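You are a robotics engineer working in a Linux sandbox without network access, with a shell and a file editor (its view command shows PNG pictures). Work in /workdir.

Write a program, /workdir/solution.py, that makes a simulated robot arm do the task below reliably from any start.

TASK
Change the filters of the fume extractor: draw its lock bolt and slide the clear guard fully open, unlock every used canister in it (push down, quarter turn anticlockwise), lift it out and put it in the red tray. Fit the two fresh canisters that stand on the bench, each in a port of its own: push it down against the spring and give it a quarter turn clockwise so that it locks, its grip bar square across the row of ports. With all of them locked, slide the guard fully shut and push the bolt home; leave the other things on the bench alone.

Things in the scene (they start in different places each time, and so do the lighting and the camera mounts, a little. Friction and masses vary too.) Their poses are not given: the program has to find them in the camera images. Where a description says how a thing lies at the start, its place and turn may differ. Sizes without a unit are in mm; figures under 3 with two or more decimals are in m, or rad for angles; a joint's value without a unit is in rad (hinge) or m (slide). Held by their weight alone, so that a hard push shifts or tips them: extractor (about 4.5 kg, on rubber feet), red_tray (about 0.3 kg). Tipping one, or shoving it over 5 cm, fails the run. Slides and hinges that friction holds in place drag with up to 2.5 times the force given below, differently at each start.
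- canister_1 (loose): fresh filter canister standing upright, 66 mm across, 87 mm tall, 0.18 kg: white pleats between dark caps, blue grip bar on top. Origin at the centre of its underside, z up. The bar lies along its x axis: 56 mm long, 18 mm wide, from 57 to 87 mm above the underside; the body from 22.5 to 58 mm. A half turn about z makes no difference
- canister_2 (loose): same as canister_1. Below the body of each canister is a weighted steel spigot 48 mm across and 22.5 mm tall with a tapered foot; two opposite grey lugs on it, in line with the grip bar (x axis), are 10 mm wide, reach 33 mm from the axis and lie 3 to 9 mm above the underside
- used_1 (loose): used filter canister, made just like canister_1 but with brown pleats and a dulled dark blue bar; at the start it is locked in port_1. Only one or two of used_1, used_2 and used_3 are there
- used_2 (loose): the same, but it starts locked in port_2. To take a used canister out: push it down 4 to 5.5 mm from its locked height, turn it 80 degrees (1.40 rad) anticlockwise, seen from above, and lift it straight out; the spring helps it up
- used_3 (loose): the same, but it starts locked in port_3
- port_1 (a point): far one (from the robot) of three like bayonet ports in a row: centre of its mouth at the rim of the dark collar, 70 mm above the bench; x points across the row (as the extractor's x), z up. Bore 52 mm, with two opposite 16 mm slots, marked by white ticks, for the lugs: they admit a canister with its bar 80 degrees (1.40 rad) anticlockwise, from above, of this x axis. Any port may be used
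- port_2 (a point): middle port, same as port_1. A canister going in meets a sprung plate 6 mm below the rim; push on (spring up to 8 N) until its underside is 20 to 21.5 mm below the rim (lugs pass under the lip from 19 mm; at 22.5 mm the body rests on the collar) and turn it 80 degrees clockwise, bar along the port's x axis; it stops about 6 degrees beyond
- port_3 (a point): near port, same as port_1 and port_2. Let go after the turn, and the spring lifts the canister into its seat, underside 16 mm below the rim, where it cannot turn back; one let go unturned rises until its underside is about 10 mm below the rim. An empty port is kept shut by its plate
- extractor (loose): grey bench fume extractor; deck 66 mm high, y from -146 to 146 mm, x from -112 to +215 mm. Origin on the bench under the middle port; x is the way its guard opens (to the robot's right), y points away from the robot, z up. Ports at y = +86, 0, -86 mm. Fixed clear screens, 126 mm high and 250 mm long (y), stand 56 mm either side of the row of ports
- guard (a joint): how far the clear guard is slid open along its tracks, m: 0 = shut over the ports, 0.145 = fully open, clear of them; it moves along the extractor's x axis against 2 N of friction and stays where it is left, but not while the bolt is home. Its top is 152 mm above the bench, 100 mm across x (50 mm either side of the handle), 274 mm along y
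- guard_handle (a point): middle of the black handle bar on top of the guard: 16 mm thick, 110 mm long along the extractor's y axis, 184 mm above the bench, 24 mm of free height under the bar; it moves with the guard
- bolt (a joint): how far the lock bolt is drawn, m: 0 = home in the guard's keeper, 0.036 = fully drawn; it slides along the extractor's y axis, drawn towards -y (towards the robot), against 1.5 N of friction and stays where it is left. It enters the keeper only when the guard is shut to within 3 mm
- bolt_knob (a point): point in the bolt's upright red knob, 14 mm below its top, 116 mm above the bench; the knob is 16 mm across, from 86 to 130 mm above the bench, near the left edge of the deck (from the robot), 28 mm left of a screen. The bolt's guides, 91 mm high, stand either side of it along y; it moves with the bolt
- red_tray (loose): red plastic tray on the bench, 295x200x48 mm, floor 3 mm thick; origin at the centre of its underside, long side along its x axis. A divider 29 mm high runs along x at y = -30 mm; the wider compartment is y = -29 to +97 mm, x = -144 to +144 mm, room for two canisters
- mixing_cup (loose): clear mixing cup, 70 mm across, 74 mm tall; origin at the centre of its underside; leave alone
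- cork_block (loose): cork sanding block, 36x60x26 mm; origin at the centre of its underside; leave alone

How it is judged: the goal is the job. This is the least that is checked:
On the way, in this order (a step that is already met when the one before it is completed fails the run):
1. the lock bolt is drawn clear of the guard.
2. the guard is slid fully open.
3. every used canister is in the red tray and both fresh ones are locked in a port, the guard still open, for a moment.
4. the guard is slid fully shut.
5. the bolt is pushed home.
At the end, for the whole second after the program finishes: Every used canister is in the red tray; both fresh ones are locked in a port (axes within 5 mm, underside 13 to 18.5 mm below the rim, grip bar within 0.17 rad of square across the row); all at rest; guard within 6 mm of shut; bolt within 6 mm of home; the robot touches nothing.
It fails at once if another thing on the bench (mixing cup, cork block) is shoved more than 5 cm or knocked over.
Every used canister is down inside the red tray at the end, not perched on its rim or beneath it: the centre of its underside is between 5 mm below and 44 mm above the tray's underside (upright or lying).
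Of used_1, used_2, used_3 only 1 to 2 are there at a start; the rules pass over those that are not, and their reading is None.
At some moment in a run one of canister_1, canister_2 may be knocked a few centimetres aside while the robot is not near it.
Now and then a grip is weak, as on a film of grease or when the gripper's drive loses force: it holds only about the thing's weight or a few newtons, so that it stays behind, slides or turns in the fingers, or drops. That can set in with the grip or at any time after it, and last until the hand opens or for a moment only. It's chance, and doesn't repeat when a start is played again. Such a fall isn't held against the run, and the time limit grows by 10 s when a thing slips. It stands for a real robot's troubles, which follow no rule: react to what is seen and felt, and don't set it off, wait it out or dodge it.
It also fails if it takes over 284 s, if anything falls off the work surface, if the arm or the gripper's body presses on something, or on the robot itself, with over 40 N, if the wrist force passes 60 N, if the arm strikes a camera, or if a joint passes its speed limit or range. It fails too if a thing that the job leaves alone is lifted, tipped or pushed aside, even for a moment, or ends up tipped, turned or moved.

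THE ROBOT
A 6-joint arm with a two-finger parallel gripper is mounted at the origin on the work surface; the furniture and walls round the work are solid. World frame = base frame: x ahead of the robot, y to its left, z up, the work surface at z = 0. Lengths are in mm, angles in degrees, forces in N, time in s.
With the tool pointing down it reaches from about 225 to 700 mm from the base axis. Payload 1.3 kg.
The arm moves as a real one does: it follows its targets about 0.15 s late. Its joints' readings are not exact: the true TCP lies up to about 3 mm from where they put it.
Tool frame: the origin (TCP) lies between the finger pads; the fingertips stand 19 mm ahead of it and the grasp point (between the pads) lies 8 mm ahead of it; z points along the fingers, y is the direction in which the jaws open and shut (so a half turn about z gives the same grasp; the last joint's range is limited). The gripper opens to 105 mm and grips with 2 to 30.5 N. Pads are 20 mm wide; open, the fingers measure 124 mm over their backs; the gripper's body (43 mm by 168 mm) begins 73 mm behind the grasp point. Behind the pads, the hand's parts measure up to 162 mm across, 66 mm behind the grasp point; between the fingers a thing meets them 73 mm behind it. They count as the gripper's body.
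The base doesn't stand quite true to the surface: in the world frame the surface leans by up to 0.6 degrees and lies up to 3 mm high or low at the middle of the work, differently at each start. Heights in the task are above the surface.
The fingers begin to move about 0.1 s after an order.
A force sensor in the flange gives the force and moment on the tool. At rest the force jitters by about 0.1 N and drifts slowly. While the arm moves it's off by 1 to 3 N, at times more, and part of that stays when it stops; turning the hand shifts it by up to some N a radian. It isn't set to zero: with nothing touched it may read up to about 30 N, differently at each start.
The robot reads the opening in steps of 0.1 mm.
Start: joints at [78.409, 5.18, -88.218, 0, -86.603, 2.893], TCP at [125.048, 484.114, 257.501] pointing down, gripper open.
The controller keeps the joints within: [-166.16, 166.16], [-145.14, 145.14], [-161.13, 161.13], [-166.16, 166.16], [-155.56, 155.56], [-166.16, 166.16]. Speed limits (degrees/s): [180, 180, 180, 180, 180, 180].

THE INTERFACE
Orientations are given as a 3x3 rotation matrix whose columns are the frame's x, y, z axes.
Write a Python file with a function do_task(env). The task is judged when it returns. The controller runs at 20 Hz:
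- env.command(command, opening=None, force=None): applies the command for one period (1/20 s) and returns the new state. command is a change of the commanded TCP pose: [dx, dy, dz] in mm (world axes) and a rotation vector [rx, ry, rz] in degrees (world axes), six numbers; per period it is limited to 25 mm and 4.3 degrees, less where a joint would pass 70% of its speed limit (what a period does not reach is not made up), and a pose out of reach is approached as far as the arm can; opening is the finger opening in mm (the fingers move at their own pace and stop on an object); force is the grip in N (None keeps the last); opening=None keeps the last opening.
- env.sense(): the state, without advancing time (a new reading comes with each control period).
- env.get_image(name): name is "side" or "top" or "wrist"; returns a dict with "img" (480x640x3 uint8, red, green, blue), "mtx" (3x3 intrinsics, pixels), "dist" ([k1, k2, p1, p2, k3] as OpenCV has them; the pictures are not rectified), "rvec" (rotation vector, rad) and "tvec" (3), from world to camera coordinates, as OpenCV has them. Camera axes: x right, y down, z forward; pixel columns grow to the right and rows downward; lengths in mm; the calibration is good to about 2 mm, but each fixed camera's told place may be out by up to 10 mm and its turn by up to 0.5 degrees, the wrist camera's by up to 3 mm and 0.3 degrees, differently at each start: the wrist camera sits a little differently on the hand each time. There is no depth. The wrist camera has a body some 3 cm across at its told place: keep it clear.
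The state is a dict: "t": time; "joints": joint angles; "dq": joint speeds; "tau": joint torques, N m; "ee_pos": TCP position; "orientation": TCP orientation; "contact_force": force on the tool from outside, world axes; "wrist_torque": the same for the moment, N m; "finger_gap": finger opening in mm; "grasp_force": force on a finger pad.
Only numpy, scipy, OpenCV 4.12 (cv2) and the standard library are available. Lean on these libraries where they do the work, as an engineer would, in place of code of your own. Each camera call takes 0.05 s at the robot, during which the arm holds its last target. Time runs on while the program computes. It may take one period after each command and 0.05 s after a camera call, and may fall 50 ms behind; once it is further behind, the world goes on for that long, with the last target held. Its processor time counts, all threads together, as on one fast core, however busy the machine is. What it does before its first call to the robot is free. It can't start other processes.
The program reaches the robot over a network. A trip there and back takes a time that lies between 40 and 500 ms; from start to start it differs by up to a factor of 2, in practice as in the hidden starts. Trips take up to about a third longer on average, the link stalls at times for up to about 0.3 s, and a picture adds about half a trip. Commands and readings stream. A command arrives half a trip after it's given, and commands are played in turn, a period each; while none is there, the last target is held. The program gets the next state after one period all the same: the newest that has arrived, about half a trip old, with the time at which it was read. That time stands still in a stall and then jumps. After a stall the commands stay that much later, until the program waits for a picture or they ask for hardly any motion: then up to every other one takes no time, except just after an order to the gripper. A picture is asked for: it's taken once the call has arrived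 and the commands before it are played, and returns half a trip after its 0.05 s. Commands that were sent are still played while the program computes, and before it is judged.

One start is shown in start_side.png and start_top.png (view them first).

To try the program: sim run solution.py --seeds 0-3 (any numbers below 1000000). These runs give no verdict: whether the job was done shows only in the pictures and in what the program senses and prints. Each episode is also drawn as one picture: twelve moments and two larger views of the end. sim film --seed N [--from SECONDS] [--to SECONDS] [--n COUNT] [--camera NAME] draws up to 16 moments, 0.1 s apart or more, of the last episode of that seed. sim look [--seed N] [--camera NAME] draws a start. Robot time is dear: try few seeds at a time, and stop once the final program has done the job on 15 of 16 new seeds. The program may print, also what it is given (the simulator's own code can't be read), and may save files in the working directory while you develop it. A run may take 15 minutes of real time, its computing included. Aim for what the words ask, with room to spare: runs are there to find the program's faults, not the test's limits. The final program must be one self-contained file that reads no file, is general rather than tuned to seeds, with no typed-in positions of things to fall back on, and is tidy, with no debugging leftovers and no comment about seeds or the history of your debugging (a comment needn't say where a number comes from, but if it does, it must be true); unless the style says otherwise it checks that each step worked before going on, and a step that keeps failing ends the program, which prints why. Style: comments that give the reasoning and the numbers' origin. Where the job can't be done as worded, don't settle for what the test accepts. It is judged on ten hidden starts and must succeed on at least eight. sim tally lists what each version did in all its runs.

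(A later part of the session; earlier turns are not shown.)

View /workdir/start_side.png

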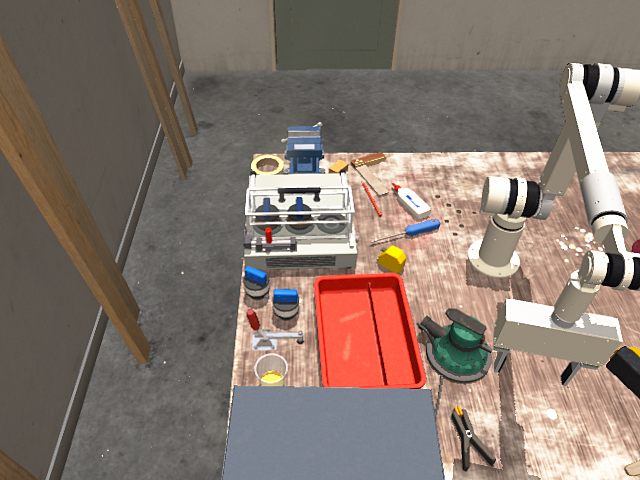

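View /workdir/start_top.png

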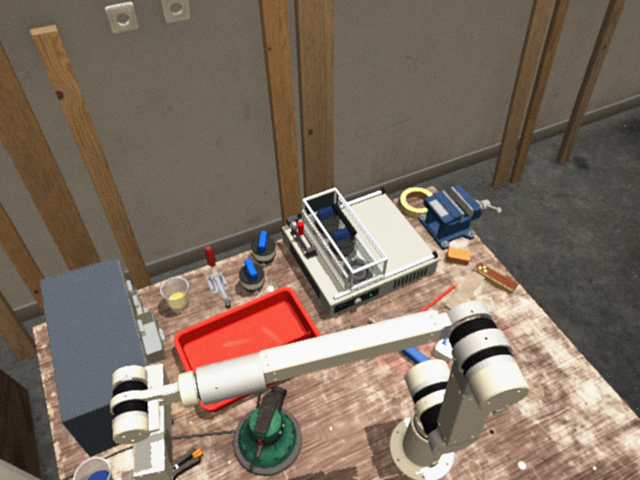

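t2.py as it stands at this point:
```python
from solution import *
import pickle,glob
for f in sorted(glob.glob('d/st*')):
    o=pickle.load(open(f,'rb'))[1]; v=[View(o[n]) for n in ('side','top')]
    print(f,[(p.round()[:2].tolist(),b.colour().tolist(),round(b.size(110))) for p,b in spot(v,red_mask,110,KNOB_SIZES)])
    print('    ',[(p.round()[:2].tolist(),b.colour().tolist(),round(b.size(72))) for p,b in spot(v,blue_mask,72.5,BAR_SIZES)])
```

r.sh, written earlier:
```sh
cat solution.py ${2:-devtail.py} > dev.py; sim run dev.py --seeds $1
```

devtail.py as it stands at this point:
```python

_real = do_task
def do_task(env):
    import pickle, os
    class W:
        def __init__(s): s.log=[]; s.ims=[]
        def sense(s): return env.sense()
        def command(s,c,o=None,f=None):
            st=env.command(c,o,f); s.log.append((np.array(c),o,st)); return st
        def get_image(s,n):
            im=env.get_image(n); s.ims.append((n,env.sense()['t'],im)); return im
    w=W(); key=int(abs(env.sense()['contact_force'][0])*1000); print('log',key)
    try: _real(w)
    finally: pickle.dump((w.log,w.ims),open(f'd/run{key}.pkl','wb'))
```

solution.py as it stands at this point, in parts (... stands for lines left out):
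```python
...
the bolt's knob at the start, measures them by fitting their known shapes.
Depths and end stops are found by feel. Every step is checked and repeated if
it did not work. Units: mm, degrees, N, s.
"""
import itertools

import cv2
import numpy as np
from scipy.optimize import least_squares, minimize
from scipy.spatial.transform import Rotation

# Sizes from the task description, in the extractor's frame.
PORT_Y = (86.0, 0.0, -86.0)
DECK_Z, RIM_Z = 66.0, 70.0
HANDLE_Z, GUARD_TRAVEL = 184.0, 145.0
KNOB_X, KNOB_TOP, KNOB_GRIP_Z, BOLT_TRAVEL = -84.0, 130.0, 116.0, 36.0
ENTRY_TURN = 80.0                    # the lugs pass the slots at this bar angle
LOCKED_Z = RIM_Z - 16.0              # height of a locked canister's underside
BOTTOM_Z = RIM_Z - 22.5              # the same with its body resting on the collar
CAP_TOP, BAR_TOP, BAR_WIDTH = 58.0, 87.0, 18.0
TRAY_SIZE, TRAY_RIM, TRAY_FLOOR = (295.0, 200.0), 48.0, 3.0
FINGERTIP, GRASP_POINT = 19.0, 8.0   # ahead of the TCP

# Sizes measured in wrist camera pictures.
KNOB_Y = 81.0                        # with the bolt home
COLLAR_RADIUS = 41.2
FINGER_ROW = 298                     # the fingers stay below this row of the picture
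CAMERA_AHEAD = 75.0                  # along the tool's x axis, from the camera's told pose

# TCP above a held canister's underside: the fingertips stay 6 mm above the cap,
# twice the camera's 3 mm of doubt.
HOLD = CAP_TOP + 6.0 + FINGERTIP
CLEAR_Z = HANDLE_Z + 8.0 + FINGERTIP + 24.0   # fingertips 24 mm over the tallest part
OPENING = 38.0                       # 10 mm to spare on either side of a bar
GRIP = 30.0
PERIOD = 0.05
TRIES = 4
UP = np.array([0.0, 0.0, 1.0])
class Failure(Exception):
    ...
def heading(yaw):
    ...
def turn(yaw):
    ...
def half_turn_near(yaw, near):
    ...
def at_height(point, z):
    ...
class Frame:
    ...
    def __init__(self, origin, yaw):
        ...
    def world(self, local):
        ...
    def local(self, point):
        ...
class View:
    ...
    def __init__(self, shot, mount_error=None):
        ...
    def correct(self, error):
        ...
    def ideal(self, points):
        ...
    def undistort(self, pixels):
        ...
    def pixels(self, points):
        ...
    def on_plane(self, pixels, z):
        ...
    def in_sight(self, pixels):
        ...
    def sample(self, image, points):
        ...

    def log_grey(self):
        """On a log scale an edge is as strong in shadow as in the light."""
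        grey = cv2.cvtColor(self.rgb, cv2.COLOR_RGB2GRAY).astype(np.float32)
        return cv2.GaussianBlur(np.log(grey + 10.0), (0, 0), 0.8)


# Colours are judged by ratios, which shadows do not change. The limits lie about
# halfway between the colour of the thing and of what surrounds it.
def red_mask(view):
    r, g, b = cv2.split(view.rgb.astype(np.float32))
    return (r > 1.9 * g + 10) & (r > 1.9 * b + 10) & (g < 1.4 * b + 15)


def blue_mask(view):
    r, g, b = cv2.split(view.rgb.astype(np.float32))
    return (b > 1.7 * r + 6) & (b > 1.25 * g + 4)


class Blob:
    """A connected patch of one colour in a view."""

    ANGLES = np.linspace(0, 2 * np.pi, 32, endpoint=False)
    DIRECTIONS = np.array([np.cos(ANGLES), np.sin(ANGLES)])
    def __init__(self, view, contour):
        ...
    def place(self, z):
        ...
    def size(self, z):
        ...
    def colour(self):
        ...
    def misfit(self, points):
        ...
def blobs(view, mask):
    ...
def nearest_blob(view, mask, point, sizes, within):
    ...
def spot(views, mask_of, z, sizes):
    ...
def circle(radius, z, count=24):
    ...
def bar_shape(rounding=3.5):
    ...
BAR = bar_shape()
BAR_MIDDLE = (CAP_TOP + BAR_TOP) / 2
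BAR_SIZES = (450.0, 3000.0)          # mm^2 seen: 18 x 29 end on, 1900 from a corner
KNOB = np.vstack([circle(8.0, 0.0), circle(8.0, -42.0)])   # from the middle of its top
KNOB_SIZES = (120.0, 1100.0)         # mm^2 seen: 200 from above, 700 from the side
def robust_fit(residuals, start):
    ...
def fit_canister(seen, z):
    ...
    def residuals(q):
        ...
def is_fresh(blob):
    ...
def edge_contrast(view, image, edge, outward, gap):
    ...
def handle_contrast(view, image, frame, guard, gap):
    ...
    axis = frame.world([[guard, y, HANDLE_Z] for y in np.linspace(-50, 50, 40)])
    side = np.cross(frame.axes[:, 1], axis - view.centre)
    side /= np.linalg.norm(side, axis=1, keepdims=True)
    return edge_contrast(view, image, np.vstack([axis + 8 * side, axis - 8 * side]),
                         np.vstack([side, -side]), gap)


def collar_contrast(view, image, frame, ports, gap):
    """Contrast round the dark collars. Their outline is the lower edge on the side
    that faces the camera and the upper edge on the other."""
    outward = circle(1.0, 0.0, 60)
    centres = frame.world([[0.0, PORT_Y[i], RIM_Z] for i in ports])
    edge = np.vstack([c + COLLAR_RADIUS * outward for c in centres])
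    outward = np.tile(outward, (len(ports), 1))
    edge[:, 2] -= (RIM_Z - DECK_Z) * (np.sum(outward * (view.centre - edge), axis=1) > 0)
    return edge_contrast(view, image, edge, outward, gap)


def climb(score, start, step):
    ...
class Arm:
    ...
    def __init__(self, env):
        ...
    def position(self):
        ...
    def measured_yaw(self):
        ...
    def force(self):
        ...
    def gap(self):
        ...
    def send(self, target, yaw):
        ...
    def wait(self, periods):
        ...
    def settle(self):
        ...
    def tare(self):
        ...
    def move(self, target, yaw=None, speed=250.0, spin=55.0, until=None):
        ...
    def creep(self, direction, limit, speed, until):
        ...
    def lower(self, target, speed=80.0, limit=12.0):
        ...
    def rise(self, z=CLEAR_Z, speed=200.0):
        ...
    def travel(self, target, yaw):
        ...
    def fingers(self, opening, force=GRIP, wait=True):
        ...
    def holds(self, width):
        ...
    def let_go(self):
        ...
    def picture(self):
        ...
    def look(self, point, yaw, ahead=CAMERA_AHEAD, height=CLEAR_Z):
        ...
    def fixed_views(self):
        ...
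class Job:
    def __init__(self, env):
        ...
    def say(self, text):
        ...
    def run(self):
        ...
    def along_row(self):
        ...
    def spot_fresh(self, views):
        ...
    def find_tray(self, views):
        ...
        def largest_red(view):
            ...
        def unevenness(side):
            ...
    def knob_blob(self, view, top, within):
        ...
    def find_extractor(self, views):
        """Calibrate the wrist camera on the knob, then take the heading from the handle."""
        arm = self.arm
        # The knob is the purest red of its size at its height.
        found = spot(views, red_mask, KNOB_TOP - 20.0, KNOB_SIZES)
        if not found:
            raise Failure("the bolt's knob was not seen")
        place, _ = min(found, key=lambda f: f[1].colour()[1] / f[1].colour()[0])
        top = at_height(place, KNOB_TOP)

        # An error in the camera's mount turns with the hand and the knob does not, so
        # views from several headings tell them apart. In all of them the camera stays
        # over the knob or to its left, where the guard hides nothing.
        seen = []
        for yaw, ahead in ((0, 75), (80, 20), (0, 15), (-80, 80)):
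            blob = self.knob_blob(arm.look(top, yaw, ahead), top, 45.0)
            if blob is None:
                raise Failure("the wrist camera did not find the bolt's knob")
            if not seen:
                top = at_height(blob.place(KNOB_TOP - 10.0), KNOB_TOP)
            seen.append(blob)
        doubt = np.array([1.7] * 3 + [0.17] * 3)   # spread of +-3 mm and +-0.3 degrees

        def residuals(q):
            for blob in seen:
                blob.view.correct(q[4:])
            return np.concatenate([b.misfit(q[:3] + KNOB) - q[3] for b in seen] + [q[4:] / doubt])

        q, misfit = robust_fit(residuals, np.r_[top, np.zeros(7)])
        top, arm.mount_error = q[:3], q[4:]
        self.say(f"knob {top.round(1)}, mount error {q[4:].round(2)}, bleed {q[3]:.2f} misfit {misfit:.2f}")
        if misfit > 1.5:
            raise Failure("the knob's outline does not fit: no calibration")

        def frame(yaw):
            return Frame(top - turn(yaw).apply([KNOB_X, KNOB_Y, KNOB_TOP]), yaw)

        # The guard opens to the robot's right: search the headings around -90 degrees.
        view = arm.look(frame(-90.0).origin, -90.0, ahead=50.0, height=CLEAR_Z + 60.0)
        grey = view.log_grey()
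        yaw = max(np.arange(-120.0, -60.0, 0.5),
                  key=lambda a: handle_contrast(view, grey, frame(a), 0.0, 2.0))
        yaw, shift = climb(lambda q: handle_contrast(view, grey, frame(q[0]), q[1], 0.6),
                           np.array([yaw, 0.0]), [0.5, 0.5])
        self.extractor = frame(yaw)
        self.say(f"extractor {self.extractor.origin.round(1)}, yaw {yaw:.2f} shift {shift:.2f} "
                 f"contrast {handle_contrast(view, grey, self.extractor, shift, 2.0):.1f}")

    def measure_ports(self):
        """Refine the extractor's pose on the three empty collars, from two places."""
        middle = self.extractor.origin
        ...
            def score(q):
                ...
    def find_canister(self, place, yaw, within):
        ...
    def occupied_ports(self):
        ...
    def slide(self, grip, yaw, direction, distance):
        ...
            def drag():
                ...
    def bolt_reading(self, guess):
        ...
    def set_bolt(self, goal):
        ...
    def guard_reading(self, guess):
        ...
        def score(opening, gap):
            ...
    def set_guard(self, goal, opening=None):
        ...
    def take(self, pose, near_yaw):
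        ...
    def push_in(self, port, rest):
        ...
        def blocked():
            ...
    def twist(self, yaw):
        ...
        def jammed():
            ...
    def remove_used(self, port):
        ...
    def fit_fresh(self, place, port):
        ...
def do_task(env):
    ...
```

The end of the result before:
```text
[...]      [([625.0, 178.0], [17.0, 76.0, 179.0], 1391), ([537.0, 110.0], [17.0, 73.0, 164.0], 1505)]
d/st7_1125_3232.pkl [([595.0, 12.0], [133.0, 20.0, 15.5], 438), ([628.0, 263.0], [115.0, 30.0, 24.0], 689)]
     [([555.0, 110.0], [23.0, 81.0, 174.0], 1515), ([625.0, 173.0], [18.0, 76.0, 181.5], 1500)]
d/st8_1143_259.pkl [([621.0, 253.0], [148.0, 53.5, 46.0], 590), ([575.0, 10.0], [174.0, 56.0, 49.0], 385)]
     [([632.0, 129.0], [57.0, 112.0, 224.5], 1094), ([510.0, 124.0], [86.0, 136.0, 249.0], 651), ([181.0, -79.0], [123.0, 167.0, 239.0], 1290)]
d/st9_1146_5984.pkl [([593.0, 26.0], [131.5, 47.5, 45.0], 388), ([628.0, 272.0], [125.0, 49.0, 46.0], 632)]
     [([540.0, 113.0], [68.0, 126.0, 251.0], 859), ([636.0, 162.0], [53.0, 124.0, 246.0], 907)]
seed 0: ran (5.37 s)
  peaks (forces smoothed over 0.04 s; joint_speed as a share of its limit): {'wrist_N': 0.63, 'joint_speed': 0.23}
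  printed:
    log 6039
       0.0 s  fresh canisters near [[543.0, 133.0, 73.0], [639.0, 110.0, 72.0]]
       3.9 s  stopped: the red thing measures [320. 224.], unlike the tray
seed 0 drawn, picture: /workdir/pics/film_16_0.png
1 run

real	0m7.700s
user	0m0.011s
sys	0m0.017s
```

```bash
cd /workdir; python3 - <<'E'
from solution import *
import pickle,glob
rows=[]
for k in ['st10_','st8_','st9_','st11_','st5_']:
    o=pickle.load(open(glob.glob('d/'+k+'*')[0],'rb'))[1]; v=View(o['side'])
    a=v.rgb[170:350,220:400]; m=np.dstack([red_mask(v),0*red_mask(v),blue_mask(v)]).astype(np.uint8)[170:350,220:400]*255
    rows.append(np.vstack([a,m])); w=o['wrist']['img']; print(k,np.percentile(w.reshape(-1,3),[.1,1],axis=0).ravel(),np.percentile(v.rgb.reshape(-1,3),[.1,1],axis=0).ravel(),w[330,590])
cv2.imwrite('d/v.png',cv2.resize(np.hstack(rows)[...,::-1],None,fx=2,fy=2))
E
```

View /workdir/d/v.png

```text
st10_ [24. 26. 27. 27. 28. 29.] [35. 33.  6. 64. 50. 40.] [244 102  91]
st8_ [15. 15. 16. 18. 18. 19.] [39. 31. 20. 63. 49. 40.] [241 100  85]
st9_ [20. 20. 21. 27. 26. 26.] [43. 32. 17. 61. 46. 40.] [243 100  90]
st11_ [21. 21. 24. 24. 25. 27.] [17. 16.  0. 49. 43. 38.] [172  64  61]
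st5_ [13. 14. 15. 16. 17. 18.] [ 4.  2.  0. 24. 18. 13.] [238  97  86]
```

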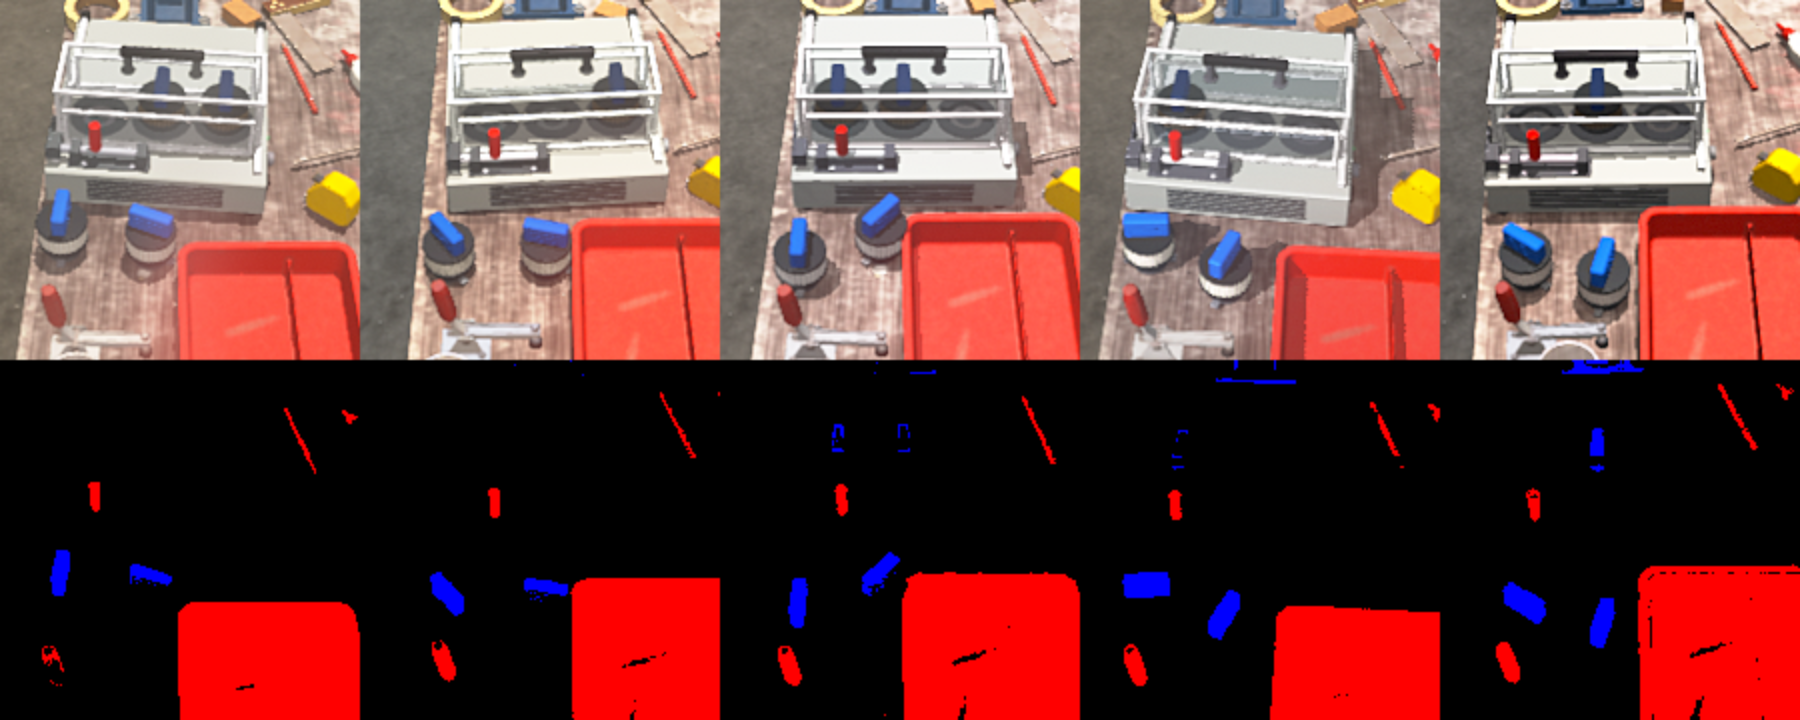

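```bash
cd /workdir; python3 - <<'E'
s=open('solution.py').read()
def rep(a,b):
    global s
    assert s.count(a)==1,a
    s=s.replace(a,b)
rep('''# Colours are judged by ratios, which shadows do not change. The limits lie about
# halfway between the colour of the thing and of what surrounds it.
def red_mask(view):
    r, g, b = cv2.split(view.rgb.astype(np.float32))
    return (r > 1.9 * g + 10) & (r > 1.9 * b + 10) & (g < 1.4 * b + 15)


def blue_mask(view):
    r, g, b = cv2.split(view.rgb.astype(np.float32))
    return (b > 1.7 * r + 6) & (b > 1.25 * g + 4)
''','''# The wrist camera works in the arm's shadow, which keeps the ratios of colours; the
# fixed ones suffer from glare, which keeps their differences. The limits lie about
# halfway between the colour of the thing and that of its surroundings.
def red_mask(view):
    r, g, b = cv2.split(view.rgb.astype(np.float32))
    rest = np.maximum(g, b)
    red = r > 1.8 * rest + 10 if view.on_wrist else r > rest + 55
    return red & (g < b + 30)


def blue_mask(view):
    r, g, b = cv2.split(view.rgb.astype(np.float32))
    if view.on_wrist:
        return (b > 1.6 * r + 5) & (b > 1.25 * g + 4)
    return (b > r + 55) & (b > g + 35)
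''')
rep("TRAY_SIZE, TRAY_RIM, TRAY_FLOOR = (295.0, 200.0), 48.0, 3.0","TRAY_RIM, TRAY_FLOOR = 48.0, 3.0")
rep("COLLAR_RADIUS = 41.2\n","COLLAR_RADIUS = 41.2\nTRAY_SIZE = (320.0, 224.0)           # over the rim\n")
rep('''        # The knob is the purest red of its size at its height.
        found = spot(views, red_mask, KNOB_TOP - 20.0, KNOB_SIZES)
        if not found:
            raise Failure("the bolt's knob was not seen")
        place, _ = min(found, key=lambda f: f[1].colour()[1] / f[1].colour()[0])
        top = at_height(place, KNOB_TOP)
''','''        top, rough_yaw = spot_knob(views)
''')
rep('''        def frame(yaw):
            return Frame(top - turn(yaw).apply([KNOB_X, KNOB_Y, KNOB_TOP]), yaw)

        # The guard opens to the robot's right: search the headings around -90 degrees.
        view = arm.look(frame(-90.0).origin, -90.0, ahead=50.0, height=CLEAR_Z + 60.0)
        grey = view.log_grey()
        yaw = max(np.arange(-120.0, -60.0, 0.5),
                  key=lambda a: handle_contrast(view, grey, frame(a), 0.0, 2.0))
        yaw, shift = climb(lambda q: handle_contrast(view, grey, frame(q[0]), q[1], 0.6),
                           np.array([yaw, 0.0]), [0.5, 0.5])
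        self.extractor = frame(yaw)
''','''        view = arm.look(from_knob(top, rough_yaw).origin, rough_yaw, 50.0, CLEAR_Z + 60.0)
        grey = view.log_grey()
        _, yaw = heading_from_handle(view, grey, top, 2.0)
        yaw, shift = climb(lambda q: handle_contrast(view, grey, from_knob(top, q[0]), q[1], 0.6),
                           np.array([yaw, 0.0]), [0.5, 0.5])
        self.extractor = from_knob(top, yaw)
''')
rep('''def collar_contrast(''','''def from_knob(top, yaw):
    """The extractor's frame, given the top of the knob with the bolt home."""
    return Frame(top - turn(yaw).apply([KNOB_X, KNOB_Y, KNOB_TOP]), yaw)


def heading_from_handle(view, image, top, gap):
    """The contrast and heading at which the shut guard's handle shows best. The guard
    opens to the robot's right, so the search is round -90 degrees."""
    return max((handle_contrast(view, image, from_knob(top, yaw), 0.0, gap), yaw)
               for yaw in np.arange(-120.0, -60.0, gap / 4))


def spot_knob(views):
    """Rough top of the knob and heading of the extractor, from the fixed cameras. Of
    the red things of the knob's size and height it is the one beside the handle."""
    middle, grey = KNOB_TOP - 20.0, views[0].log_grey()
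    found = [(*heading_from_handle(views[0], grey, at_height(blob.place(middle), KNOB_TOP), 5.0),
              at_height(place, KNOB_TOP))
             for place, blob in spot(views, red_mask, middle, KNOB_SIZES)]
    if not found:
        raise Failure("the bolt's knob was not seen")
    print([(round(f[0]),f[1],f[2].round().tolist()) for f in found])
    _, yaw, top = max(found, key=lambda f: f[0])
    return top, yaw


def collar_contrast(''')
open('solution.py','w').write(s)
E
sed -i 's/print(f,\[.*/spot_knob(v)/' t2.py; python3 t2.py;  time sh r.sh 0
```

```text
[(77, np.float64(-96.25), [593.0, -11.0, 130.0]), (26, np.float64(-70.0), [625.0, 263.0, 130.0]), (28, np.float64(-97.5), [255.0, -174.0, 130.0])]
     [([544.0, 133.0], [21.0, 91.0, 193.5], 1299), ([639.0, 110.0], [20.5, 112.0, 231.0], 1038)]
[(71, np.float64(-92.5), [599.0, 7.0, 130.0]), (20, np.float64(-97.5), [255.0, -171.0, 130.0]), (14, np.float64(-72.5), [622.0, 269.0, 130.0])]
     [([526.0, 111.0], [100.0, 131.0, 231.0], 884), ([636.0, 105.0], [73.5, 129.5, 234.0], 941)]
[(73, np.float64(-93.75), [602.0, 22.0, 130.0])]
     [([532.0, 165.0], [67.0, 124.0, 246.0], 1173), ([630.0, 122.0], [56.5, 118.0, 235.0], 1552)]
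[(77, np.float64(-95.0), [597.0, -3.0, 130.0]), (20, np.float64(-67.5), [636.0, 268.0, 130.0])]
     [([545.0, 92.0], [25.0, 103.0, 228.0], 1473), ([649.0, 128.0], [25.0, 119.0, 252.0], 981)]
[(77, np.float64(-91.25), [589.0, -10.0, 130.0]), (20, np.float64(-82.5), [624.0, 256.0, 130.0]), (31, np.float64(-96.25), [255.0, -190.0, 130.0])]
     [([635.0, 99.0], [21.0, 91.0, 183.0], 1196), ([548.0, 162.0], [20.0, 80.0, 166.0], 1416)]
[(31, np.float64(-93.75), [249.0, -174.0, 130.0]), (79, np.float64(-86.25), [573.0, 11.0, 130.0]), (27, np.float64(-95.0), [617.0, 266.0, 130.0])]
     [([544.0, 181.0], [27.0, 91.0, 185.0], 1490), ([619.0, 105.0], [25.0, 89.5, 178.5], 1455)]
[(33, np.float64(-95.0), [249.0, -178.0, 130.0]), (74, np.float64(-95.0), [590.0, -2.0, 130.0]), (31, np.float64(-73.75), [615.0, 262.0, 130.0])]
     [([527.0, 134.0], [55.0, 97.0, 198.0], 1293), ([612.0, 125.0], [42.0, 99.0, 192.0], 1270)]
[(77, np.float64(-93.75), [602.0, 26.0, 130.0]), (54, np.float64(-90.0), [621.0, 258.0, 130.0]), (33, np.float64(-98.75), [253.0, -180.0, 130.0])]
     [([614.0, 152.0], [19.0, 96.0, 204.0], 1299), ([520.0, 185.0], [26.0, 127.0, 251.0], 1022), ([518.0, -493.0], [90.0, 119.0, 164.0], 744), ([517.0, -429.0], [88.0, 118.0, 162.0], 1024)]
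[(78, np.float64(-92.5), [595.0, 2.0, 130.0]), (33, np.float64(-71.25), [629.0, 263.0, 130.0]), (35, np.float64(-93.75), [258.0, -183.0, 130.0])]
     [([626.0, 178.0], [17.0, 89.0, 187.0], 1357), ([538.0, 110.0], [17.0, 73.0, 166.0], 1493)]
[(73, np.float64(-93.75), [596.0, 11.0, 130.0]), (38, np.float64(-112.5), [629.0, 262.0, 130.0]), (28, np.float64(-97.5), [259.0, -179.0, 130.0])]
     [([556.0, 109.0], [23.0, 83.0, 181.0], 1492), ([626.0, 172.0], [18.0, 87.0, 195.0], 1488)]
[(30, np.float64(-80.0), [622.0, 251.0, 130.0]), (72, np.float64(-87.5), [576.0, 10.0, 130.0]), (31, np.float64(-97.5), [253.0, -200.0, 130.0])]
     [([633.0, 128.0], [58.0, 117.0, 236.0], 1001), ([511.0, 124.0], [85.0, 135.0, 249.0], 700), ([180.0, -80.0], [123.0, 167.0, 239.0], 1411)]
[(73, np.float64(-87.5), [593.0, 26.0, 130.0]), (33, np.float64(-78.75), [628.0, 272.0, 130.0])]
     [([541.0, 113.0], [68.0, 128.0, 251.0], 821), ([637.0, 161.0], [53.0, 125.0, 249.0], 875), ([530.0, -484.0], [102.0, 128.0, 170.0], 723)]
seed 0: ran (143.83 s, 0.22 s of it while the program computed)
  peaks (forces smoothed over 0.04 s; joint_speed as a share of its limit): {'wrist_N': 19.37, 'joint_speed': 0.57}
  printed:
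    log 6039
       0.0 s  fresh canisters near [[544.0, 133.0, 72.0], [639.0, 110.0, 72.0]]
       2.1 s  tray at [366. 283.   0.], size [320. 225.], wide side -1.0
    [(77, np.float64(-96.25), [593.0, -11.0, 130.0]), (26, np.float64(-70.0), [625.0, 263.0, 130.0]), (28, np.float64(-97.5), [255.0, -175.0, 130.0])]
      10.8 s  knob [593.7 -12.9 129.5], mount error [-1.49  1.06  0.24  0.65  0.16 -0.11], bleed 0.62 misfit 0.31
      12.2 s  extractor [ 5.068e+02 -9.070e+01 -5.000e-01], yaw -94.20 shift 0.33 contrast 71.5
      17.2 s  slid 36.8 of 36.0 force [17.8 -1.2 -4.4]
      19.7 s  bolt drawn 36.0 mm
      26.6 s  slid 145.8 of 145.0 force [ 0.2 10.4 -3.1]
      28.9 s  handle contrast 77.7
      28.9 s  guard open 146.0 mm
      31.5 s  used canisters in ports [1, 2]
      33.8 s  canister [593.3 -97.2  53.4] yaw 85.9 misfit 0.28 colour [26. 40. 76.]
      38.2 s  stop +0.1 force [-8.1  1.5 16.6] xy [ 0.2 87.7]
      42.0 s  eased 1.12 force [2.2 0.1 3.9]
      44.4 s  twist True err -0.1 dz -0.05 torque -0.09
      51.9 s  set down [399.6 285.5  87.9] gap 17.8
      56.7 s  canister [507.6 -90.9  54. ] yaw 85.9 misfit 0.32 colour [24. 37. 71.]
      61.0 s  stop +0.8 force [-6.7  0.6 15.9] xy [0.2 2. ]
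      64.6 s  eased 1.18 force [ 2.  -0.9  4.6]
      67.1 s  twist True err -0.1 dz -0.07 torque -0.08
      74.0 s  set down [401.  202.8  87.9] gap 17.8
      79.3 s  ports [ 5.0791e+02 -9.1060e+01  4.2000e-01 -9.4280e+01] moved [ 1.14 -0.35  0.94] score 95.5
      82.6 s  canister [533.  133.7   1.4] yaw 129.5 misfit 0.23 colour [ 36.  73. 138.]
      89.0 s  over port: gap 17.8 [0.07 0.01 0.4 ]
      91.9 s  stop +1.0 force [-5.7  0.5 16.6] xy [  0.2 -84.7]
      95.5 s  eased 1.27 force [ 1.1 -0.3  6.8]
      97.8 s  twist True err 0.2 dz -0.04 torque 0.09
     101.2 s  canister [421.1 -83.5  54.2] yaw 86.1 misfit 0.22 colour [ 29.  61. 116.]
     101.2 s  locked at [ -1.  -87.2  53.8] 0.4
     104.4 s  canister [602.6 112.3   0. ] yaw 89.9 misfit 0.25 colour [ 37.  75. 141.]
     112.5 s  over port: gap 17.8 [ 0.05 -0.    0.38]
     115.8 s  stop -0.5 force [-5.5  2.6 16. ] xy [0.1 1.2]
     119.5 s  eased 1.27 force [ 1.6 -0.1  6.9]
     121.8 s  twist True err 0.1 dz -0.07 torque 0.08
     125.2 s  canister [509.9 -91.6  54.1] yaw 85.1 misfit 0.32 colour [ 28.  58. 110.]
     125.2 s  locked at [ 0.4  2.  53.6] -0.6
     132.3 s  slid 145.4 of 145.0 force [ -4.1 -10.5   7.4]
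     134.4 s  handle contrast 67.0
     134.4 s  guard open 0.4 mm
     140.0 s  slid 34.8 of 36.0 force [-12.7  -2.9   9. ]
     142.2 s  bolt drawn 1.3 mm
     142.2 s  done
seed 0 drawn, picture: /workdir/pics/film_17_0.png
1 run

real	1m13.848s
user	0m0.027s
sys	0m0.004s
```

View /workdir/pics/film_17_0.png

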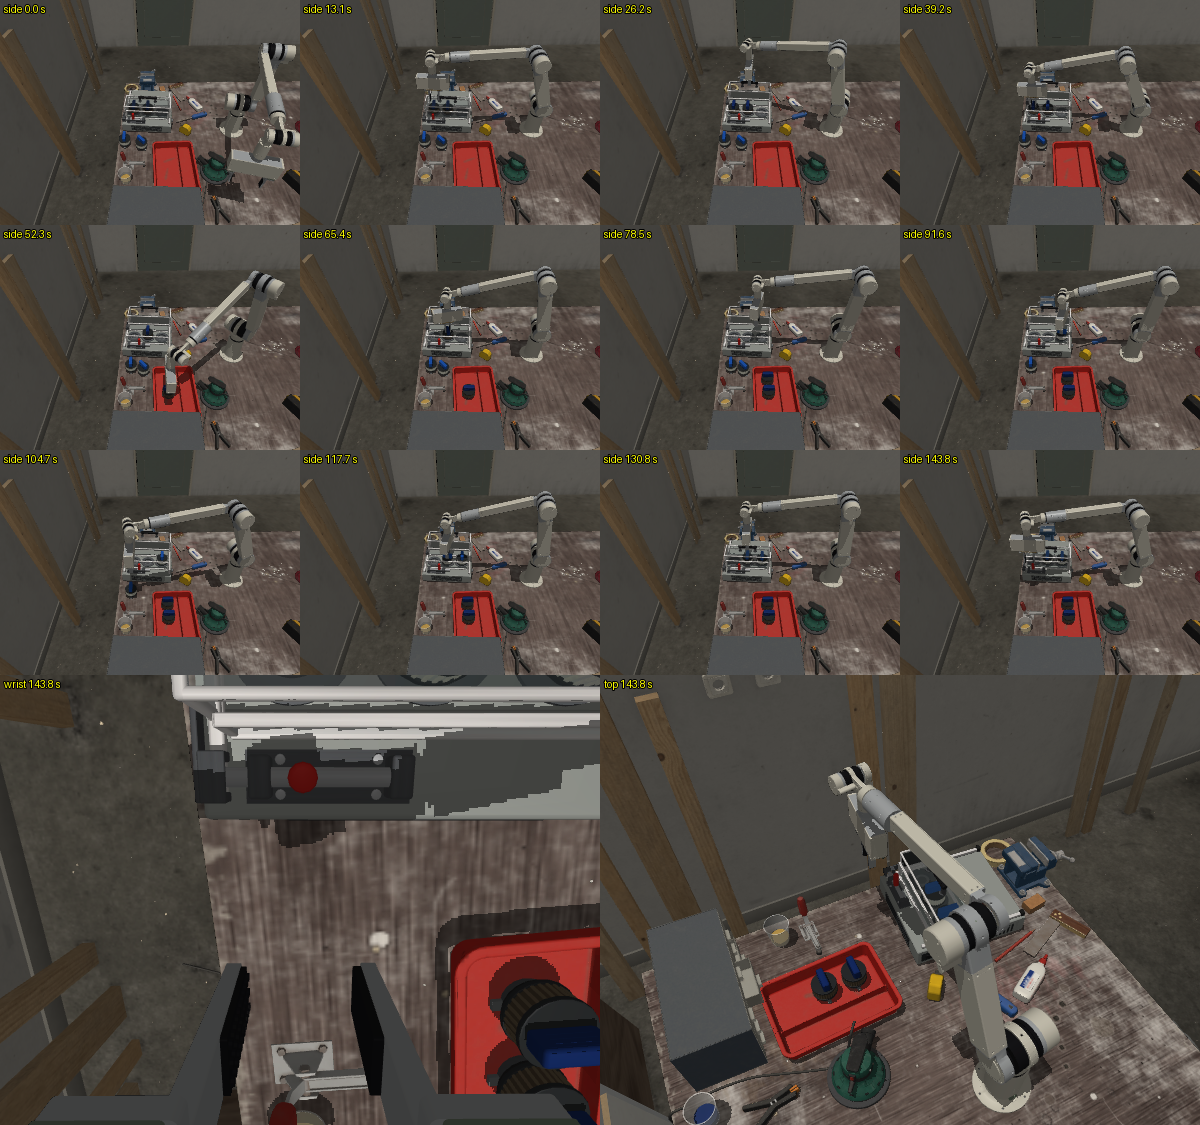

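```bash
cd /workdir; sed -i 's/^KNOB_Y = 81.0/KNOB_Y = 80.0/; /print(\[(round/d; s/^import numpy as np/import numpy as np/' solution.py; sed -i 's/    import pickle, os/    import pickle, os; np.set_printoptions(suppress=True)/' devtail.py; time sh r.sh 1-6
```

```text
seed 1: ran (100.52 s, 0.07 s of it while the program computed)
  peaks (forces smoothed over 0.04 s; joint_speed as a share of its limit): {'wrist_N': 21.67, 'joint_speed': 0.57}
  printed:
    log 1688
       0.0 s  fresh canisters near [[544.0, 181.0, 72.0], [618.0, 105.0, 72.0]]
       2.4 s  tray at [386. 266.   0.], size [317. 223.], wide side -1.0
      11.2 s  knob [582.7   6.7 127.5], mount error [ 1.4   0.01  0.01  0.26  0.09 -0.03], bleed 1.02 misfit 0.35
      12.7 s  extractor [509.3 -83.1  -2.5], yaw -85.67 shift 0.08 contrast 63.0
      17.7 s  slid 36.8 of 36.0 force [16.7 -2.6 -3.9]
      20.1 s  bolt drawn 35.9 mm
      27.2 s  slid 145.5 of 145.0 force [-5.8 11.3  5.4]
      29.5 s  handle contrast 72.7
      29.5 s  guard open 145.8 mm
      32.1 s  used canisters in ports [1, 3]
      34.6 s  canister [595.  -76.7  53. ] yaw 94.4 misfit 0.45 colour [ 54.  80. 155.]
      39.0 s  stop +2.7 force [-8.7  1.8 17.1] xy [-0.3 86.9]
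      42.6 s  eased 1.13 force [1.8 0.2 4.5]
      45.0 s  twist True err -0.1 dz -0.11 torque -0.13
      52.3 s  set down [419.1 267.6  87.6] gap 17.8
      57.2 s  canister [423.6 -89.9  54.8] yaw 94.4 misfit 0.32 colour [ 50.  75. 147.]
      61.1 s  stop +4.6 force [-8.4  1.2 16.6] xy [ -0.  -84.9]
      64.7 s  canister [425.1 -90.   55.2] yaw 94.4 misfit 0.39 colour [ 50.  75. 147.]
      68.9 s  stop +2.8 force [-8.9  2.8 18.4] xy [  0.1 -83.7]
      72.2 s  eased 1.11 force [ 2.6 -0.5  4.5]
      74.7 s  twist True err -0.1 dz -0.11 torque -0.13
      81.9 s  set down [418.5 185.1  85.8] gap 17.8
      86.9 s  ports [508.46 -83.52  -1.98 -85.73] moved [-0.85 -0.43  0.49] score 106.3
      90.5 s  canister [548.3 181.8  -1.3] yaw 5.7 misfit 0.16 colour [ 71. 146. 243.]
      96.6 s  over port: gap 17.8 [0.15 0.57 1.37]
      99.1 s  stop +4.3 force [-7.2  2.3 17.9] xy [ -0.4 -85.1]
      99.1 s  stopped: no entry
seed 2: ran (119.76 s, 0.19 s of it while the program computed)
  peaks (forces smoothed over 0.04 s; joint_speed as a share of its limit): {'wrist_N': 20.83, 'joint_speed': 0.57}
  printed:
    log 452
       0.0 s  fresh canisters near [[649.0, 128.0, 72.0], [545.0, 92.0, 72.0]]
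       2.2 s  tray at [366. 246.   0.], size [317. 222.], wide side -1.0
      10.7 s  knob [586.  -11.  126.3], mount error [-1.56 -0.88 -0.2   0.25  0.09 -0.1 ], bleed 0.83 misfit 0.30
      12.1 s  extractor [500.6 -89.5  -3.7], yaw -93.78 shift 0.77 contrast 71.4
      17.0 s  slid 36.6 of 36.0 force [15.4 -1.9 -3.3]
      19.5 s  bolt drawn 35.9 mm
      26.6 s  slid 146.3 of 145.0 force [ 3.7 12.8  2.9]
      28.8 s  handle contrast 79.3
      28.8 s  guard open 146.5 mm
      31.3 s  used canisters in ports [3]
      33.9 s  canister [415.2 -84.7  50.3] yaw 86.3 misfit 0.26 colour [ 58.  84. 156.]
      38.1 s  stop +0.4 force [-8.7  3.2 17.8] xy [  0.8 -84.8]
      41.3 s  eased 1.14 force [ 2.1 -0.2  4.2]
      43.7 s  twist True err -0.1 dz -0.04 torque -0.07
      51.1 s  set down [398.5 245.8  84.3] gap 17.8
      56.2 s  ports [501.19 -90.58  -2.33 -93.78] moved [ 0.54 -1.05  1.36] score 109.3
      59.0 s  canister [507.7 117.6  -4.1] yaw 21.4 misfit 0.24 colour [ 65. 138. 243.]
      65.1 s  over port: gap 17.8 [0.08 0.01 0.39]
      68.4 s  stop -2.2 force [-6.5  4.3 17.5] xy [ -0.  -85.3]
      71.6 s  eased 1.12 force [ 1.4 -0.3  7.5]
      74.0 s  twist True err 0.1 dz -0.12 torque 0.10
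      77.5 s  canister [416.8 -85.   50.5] yaw 87.4 misfit 0.23 colour [ 72. 129. 230.]
      77.5 s  locked at [  0.  -84.6  52.8] 1.1
      81.1 s  canister [637.9 120.2  -1.7] yaw 102.8 misfit 0.22 colour [ 62. 136. 243.]
      88.4 s  over port: gap 17.8 [ 0.09 -0.02  0.43]
      91.4 s  stop +0.3 force [-7.3  0.9 16.8] xy [0.2 0.8]
      94.8 s  eased 1.12 force [ 1.6 -0.1  7.3]
      97.1 s  twist True err 0.2 dz -0.08 torque 0.10
     100.5 s  canister [500.2 -89.8  50.1] yaw 86.3 misfit 0.22 colour [ 73. 132. 233.]
     100.5 s  locked at [-0.7 -1.  52.5] 0.1
     107.8 s  slid 145.7 of 145.0 force [ -5.3 -11.    8.9]
     109.9 s  handle contrast 67.1
     109.9 s  guard open 0.1 mm
     115.5 s  slid 35.6 of 36.0 force [-12.6  -2.5  10.1]
     118.1 s  bolt drawn 0.5 mm
     118.1 s  done
seed 3: ran (84.19 s, 0.16 s of it while the program computed)
  peaks (forces smoothed over 0.04 s; joint_speed as a share of its limit): {'wrist_N': 18.22, 'joint_speed': 0.56}
  printed:
    log 5455
       0.0 s  fresh canisters near [[635.0, 99.0, 72.0], [549.0, 162.0, 72.0]]
       2.3 s  tray at [375. 287.   0.], size [315. 221.], wide side -1.0
      11.2 s  knob [588.1  -2.3 125.8], mount error [-0.22  0.84  0.21  0.17  0.02 -0.22], bleed 0.68 misfit 0.25
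      12.7 s  extractor [509.7 -87.8  -4.2], yaw -88.93 shift 0.15 contrast 65.0
      17.7 s  slid 36.7 of 36.0 force [16.9  0.8 -4.4]
      20.3 s  bolt drawn 35.9 mm
      27.2 s  slid 145.4 of 145.0 force [-5.3 10.6  4.2]
      29.4 s  handle contrast 77.0
      29.4 s  guard open 145.8 mm
      32.0 s  used canisters in ports [1]
      34.5 s  canister [595.2 -86.2  50.1] yaw 91.2 misfit 0.39 colour [27. 39. 70.]
      38.9 s  stop +0.6 force [-6.6  0.9 16. ] xy [ 0.2 86.9]
      42.9 s  eased 1.05 force [ 2.  -0.2  4.2]
      45.2 s  twist True err -0.1 dz -0.05 torque -0.06
      53.0 s  set down [408.2 287.   81.8] gap 17.8
      58.2 s  ports [509.98 -87.75  -3.67 -89.01] moved [0.25 0.06 0.53] score 97.5
      61.7 s  canister [547.3 168.4  -3. ] yaw 2.5 misfit 0.20 colour [ 34.  65. 117.]
      67.8 s  over port: gap 17.8 [ 0.05 -0.03  0.4 ]
      70.9 s  stop +0.0 force [-6.1  1.9 17.2] xy [  0.2 -85. ]
      74.2 s  eased 1.15 force [ 1.3 -0.7  6.9]
      76.5 s  twist True err 0.2 dz -0.10 torque 0.04
      80.1 s  canister [422.5 -88.8  49.1] yaw 91.6 misfit 0.29 colour [28. 54. 97.]
      80.1 s  locked at [ -0.5 -87.5  52.8] 0.6
      82.6 s  stopped: lost a fresh canister
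seed 4: ran (122.74 s, 0.23 s of it while the program computed)
  peaks (forces smoothed over 0.04 s; joint_speed as a share of its limit): {'wrist_N': 20.05, 'joint_speed': 0.57}
  printed:
    log 13639
       0.0 s  fresh canisters near [[527.0, 134.0, 72.0], [612.0, 125.0, 72.0]]
       2.3 s  tray at [380. 271.   0.], size [317. 222.], wide side -1.0
      11.3 s  knob [598.8  -2.5 128.8], mount error [-0.7   1.3   0.27  0.19  0.11 -0.01], bleed 1.24 misfit 0.36
      12.7 s  extractor [513.7 -81.3  -1.2], yaw -93.61 shift 0.04 contrast 69.4
      17.7 s  slid 36.9 of 36.0 force [17.2 -0.9 -3.2]
      20.2 s  bolt drawn 36.0 mm
      27.1 s  slid 145.4 of 145.0 force [-1.9 13.6  7.7]
      29.4 s  handle contrast 77.1
      29.4 s  guard open 145.7 mm
      31.9 s  used canisters in ports [1]
      34.3 s  canister [599.4 -86.6  51.6] yaw 86.5 misfit 0.60 colour [36. 48. 85.]
      39.1 s  stop +0.1 force [-8.   1.4 16.5] xy [-0.5 86.9]
      43.2 s  eased 1.15 force [ 2.  -0.8  4.2]
      45.5 s  twist True err -0.1 dz -0.11 torque -0.15
      53.3 s  set down [413.2 272.   85.5] gap 17.9
      58.6 s  ports [513.14 -81.94  -1.38 -93.6 ] moved [-0.56 -0.67 -0.14] score 122.4
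      62.1 s  canister [534.8 134.6  -1.3] yaw 161.8 misfit 0.29 colour [ 51. 107. 207.]
      68.1 s  over port: gap 17.8 [0.2  0.58 1.39]
      70.8 s  stop +3.3 force [-6.5  1.1 17.1] xy [ -0.5 -84.7]
      74.2 s  eased 1.24 force [ 1.3 -0.4  7.2]
      76.7 s  twist True err 0.2 dz -0.02 torque 0.18
      80.5 s  canister [426.4 -74.5  52.7] yaw 86.5 misfit 0.23 colour [ 41.  73. 133.]
      80.5 s  locked at [ -1.9 -87.1  54.1] 0.1
      84.6 s  canister [622.2 125.   -2.1] yaw 146.0 misfit 0.31 colour [ 52. 108. 208.]
      90.9 s  over port: gap 17.9 [0.22 0.59 1.42]
      93.8 s  stop +2.4 force [-6.8  0.9 16.7] xy [-0.4  1.3]
      97.2 s  eased 1.11 force [ 1.5 -0.4  7.2]
      99.6 s  twist True err 0.2 dz -0.04 torque 0.16
     103.1 s  canister [512.6 -80.3  51.9] yaw 86.6 misfit 0.28 colour [ 38.  70. 129.]
     103.1 s  locked at [-1.6 -0.6 53.3] 0.2
     110.4 s  slid 146.2 of 145.0 force [ -1.8 -12.2   4.8]
     112.8 s  handle contrast 67.1
     112.8 s  guard open -0.4 mm
     118.7 s  slid 36.6 of 36.0 force [-14.5  -2.9  10.9]
     121.1 s  bolt drawn -0.5 mm
     121.1 s  done
seed 5: ran (118.26 s, 0.19 s of it while the program computed)
  peaks (forces smoothed over 0.04 s; joint_speed as a share of its limit): {'wrist_N': 20.9, 'joint_speed': 0.57}
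  printed:
    log 2595
       0.0 s  fresh canisters near [[614.0, 152.0, 73.0], [520.0, 185.0, 72.0], [518.0, -493.0, 72.0], [517.0, -429.0, 72.0]]
       2.2 s  tray at [374. 247.   0.], size [317. 222.], wide side -1.0
      10.5 s  knob [605.5  28.2 125.3], mount error [-1.64  3.05  0.35  0.17  0.12 -0.25], bleed 0.86 misfit 0.25
      11.9 s  extractor [522.9 -53.2  -4.7], yaw -91.80 shift 0.72 contrast 73.1
      16.8 s  slid 36.8 of 36.0 force [16.7 -0.5 -3.7]
      19.1 s  bolt drawn 36.0 mm
      25.9 s  slid 146.1 of 145.0 force [ 2.6 11.   2.1]
      28.1 s  handle contrast 78.9
      28.1 s  guard open 146.4 mm
      30.5 s  used canisters in ports [2]
      32.4 s  canister [522.9 -53.3  49.2] yaw 88.1 misfit 0.41 colour [ 43.  70. 139.]
      36.5 s  stop +0.4 force [-9.6  1.5 16.5] xy [0.1 0.6]
      40.2 s  eased 3.85 force [ 1.2 -0.9  1.7]
      42.7 s  twist True err -0.1 dz 0.67 torque 0.77
      49.8 s  set down [407.  246.1  84.2] gap 17.8
      54.6 s  ports [522.91 -53.21  -4.22 -91.82] moved [0.04 0.03 0.45] score 113.2
      58.1 s  canister [540.1 151.2  -1. ] yaw 73.8 misfit 0.34 colour [ 35.  72. 137.]
      65.8 s  over port: gap 17.9 [0.08 0.04 0.4 ]
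      68.4 s  stop +2.6 force [-6.9  2.5 16.8] xy [ -0. -85.]
      71.5 s  eased 1.07 force [1.5 0.3 6.5]
      73.8 s  twist True err 0.1 dz -0.15 torque -0.76
      77.2 s  canister [436.5 -50.9  50. ] yaw 88.3 misfit 0.29 colour [ 53. 121. 228.]
      77.2 s  locked at [  0.5 -86.4  54.3] 0.1
      80.9 s  canister [617.5 154.6  -2.7] yaw 141.7 misfit 0.31 colour [ 37.  76. 141.]
      87.3 s  over port: gap 17.8 [ 0.06 -0.04  0.42]
      90.3 s  stop +1.0 force [-7.5  0.3 17.4] xy [0.1 0.7]
      93.8 s  eased 1.20 force [1.1 0.1 7.2]
      96.2 s  twist True err 0.2 dz -0.07 torque -0.77
      99.3 s  canister [523.2 -52.6  49.2] yaw 89.0 misfit 0.32 colour [ 51. 115. 222.]
      99.3 s  locked at [-0.6  0.2 53.4] 0.8
     106.5 s  slid 144.8 of 145.0 force [ -4.5 -11.2   9.5]
     108.8 s  handle contrast 74.7
     108.8 s  guard open 1.0 mm
     114.4 s  slid 36.0 of 36.0 force [-11.2  -3.1   9. ]
     116.7 s  bolt drawn 0.1 mm
     116.7 s  done
seed 6: ran (133.6 s, 0.17 s of it while the program computed)
  peaks (forces smoothed over 0.04 s; joint_speed as a share of its limit): {'wrist_N': 18.09, 'joint_speed': 0.57}
  printed:
    log 5971
       0.0 s  fresh canisters near [[626.0, 178.0, 72.0], [538.0, 110.0, 72.0]]
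       2.2 s  tray at [377. 229.   0.], size [321. 225.], wide side -1.0
      10.7 s  knob [591.3   2.4 130.9], mount error [-1.61  1.94  0.32  0.51  0.12 -0.04], bleed 0.87 misfit 0.28
      12.2 s  extractor [509.8 -80.1   0.9], yaw -91.02 shift 0.28 contrast 75.7
      17.3 s  slid 36.8 of 36.0 force [16.5 -1.1 -3.4]
      19.8 s  bolt drawn 36.0 mm
      26.7 s  slid 145.7 of 145.0 force [ 0.3 10.   5.1]
      28.8 s  handle contrast 78.9
      28.8 s  guard open 146.0 mm
      31.3 s  used canisters in ports [3]
      33.9 s  canister [423.9 -79.   56. ] yaw 88.9 misfit 0.31 colour [ 34.  54. 108.]
      38.8 s  stop -4.8 force [-6.4  0.5 14.9] xy [  0.6 -84.5]
      42.5 s  eased 4.51 force [-0.3 -0.5  1.6]
      43.9 s  twist False err -47.4 dz 1.00 torque -0.68
      47.6 s  canister [423.3 -80.9  56.6] yaw 94.0 misfit 0.30 colour [ 34.  54. 108.]
      51.5 s  stop +1.9 force [-6.5  2.4 16.1] xy [  2.4 -85.4]
      54.8 s  eased 3.65 force [ 0.9 -0.6  2.9]
      57.1 s  twist True err -0.1 dz 0.51 torque -0.33
      63.9 s  set down [409.6 229.6  88.9] gap 17.8
      68.9 s  ports [509.42 -80.64   1.83 -90.96] moved [-0.42 -0.49  0.91] score 118.7
      72.2 s  canister [533.9 109.6   2.5] yaw 38.4 misfit 0.29 colour [ 53. 121. 231.]
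      78.3 s  over port: gap 17.8 [0.08 0.05 0.43]
      81.1 s  stop +2.2 force [-4.5  2.  15.2] xy [  0.3 -84.2]
      84.5 s  eased 1.15 force [ 1.4 -0.5  6.4]
      86.8 s  twist True err 0.1 dz -0.03 torque 0.37
      90.4 s  canister [423.  -78.5  56.5] yaw 89.0 misfit 0.33 colour [ 37.  81. 161.]
      90.4 s  locked at [ -0.7 -86.5  54.7] -0.0
      94.1 s  canister [636.  201.8   1.6] yaw 66.8 misfit 0.23 colour [ 58. 131. 240.]
     101.5 s  over port: gap 17.9 [ 0.03 -0.01  0.39]
     104.6 s  stop +1.3 force [-4.4  3.  17.6] xy [0.1 1.8]
     108.5 s  eased 1.15 force [ 1.4 -0.   7.3]
     111.0 s  twist True err -0.0 dz 4.07 torque 0.32
     114.8 s  canister [508.9 -80.8  55.7] yaw 88.8 misfit 0.31 colour [ 38.  81. 162.]
     114.8 s  locked at [ 0.1 -0.5 53.8] -0.3
     121.9 s  slid 145.7 of 145.0 force [ -1.6 -10.3   6.1]
     124.1 s  handle contrast 72.8
     124.1 s  guard open 0.1 mm
     129.7 s  slid 36.5 of 36.0 force [-13.5  -3.4  10.1]
     132.0 s  bolt drawn -0.5 mm
     132.0 s  done
seed 1 drawn, picture: /workdir/pics/film_23_1.png
seed 2 drawn, picture: /workdir/pics/film_23_2.png
seed 3 drawn, picture: /workdir/pics/film_23_3.png
seed 4 drawn, picture: /workdir/pics/film_23_4.png
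seed 5 drawn, picture: /workdir/pics/film_23_5.png
seed 6 drawn, picture: /workdir/pics/film_23_6.png
6 run

real	3m46.030s
user	0m0.029s
sys	0m0.004s
```

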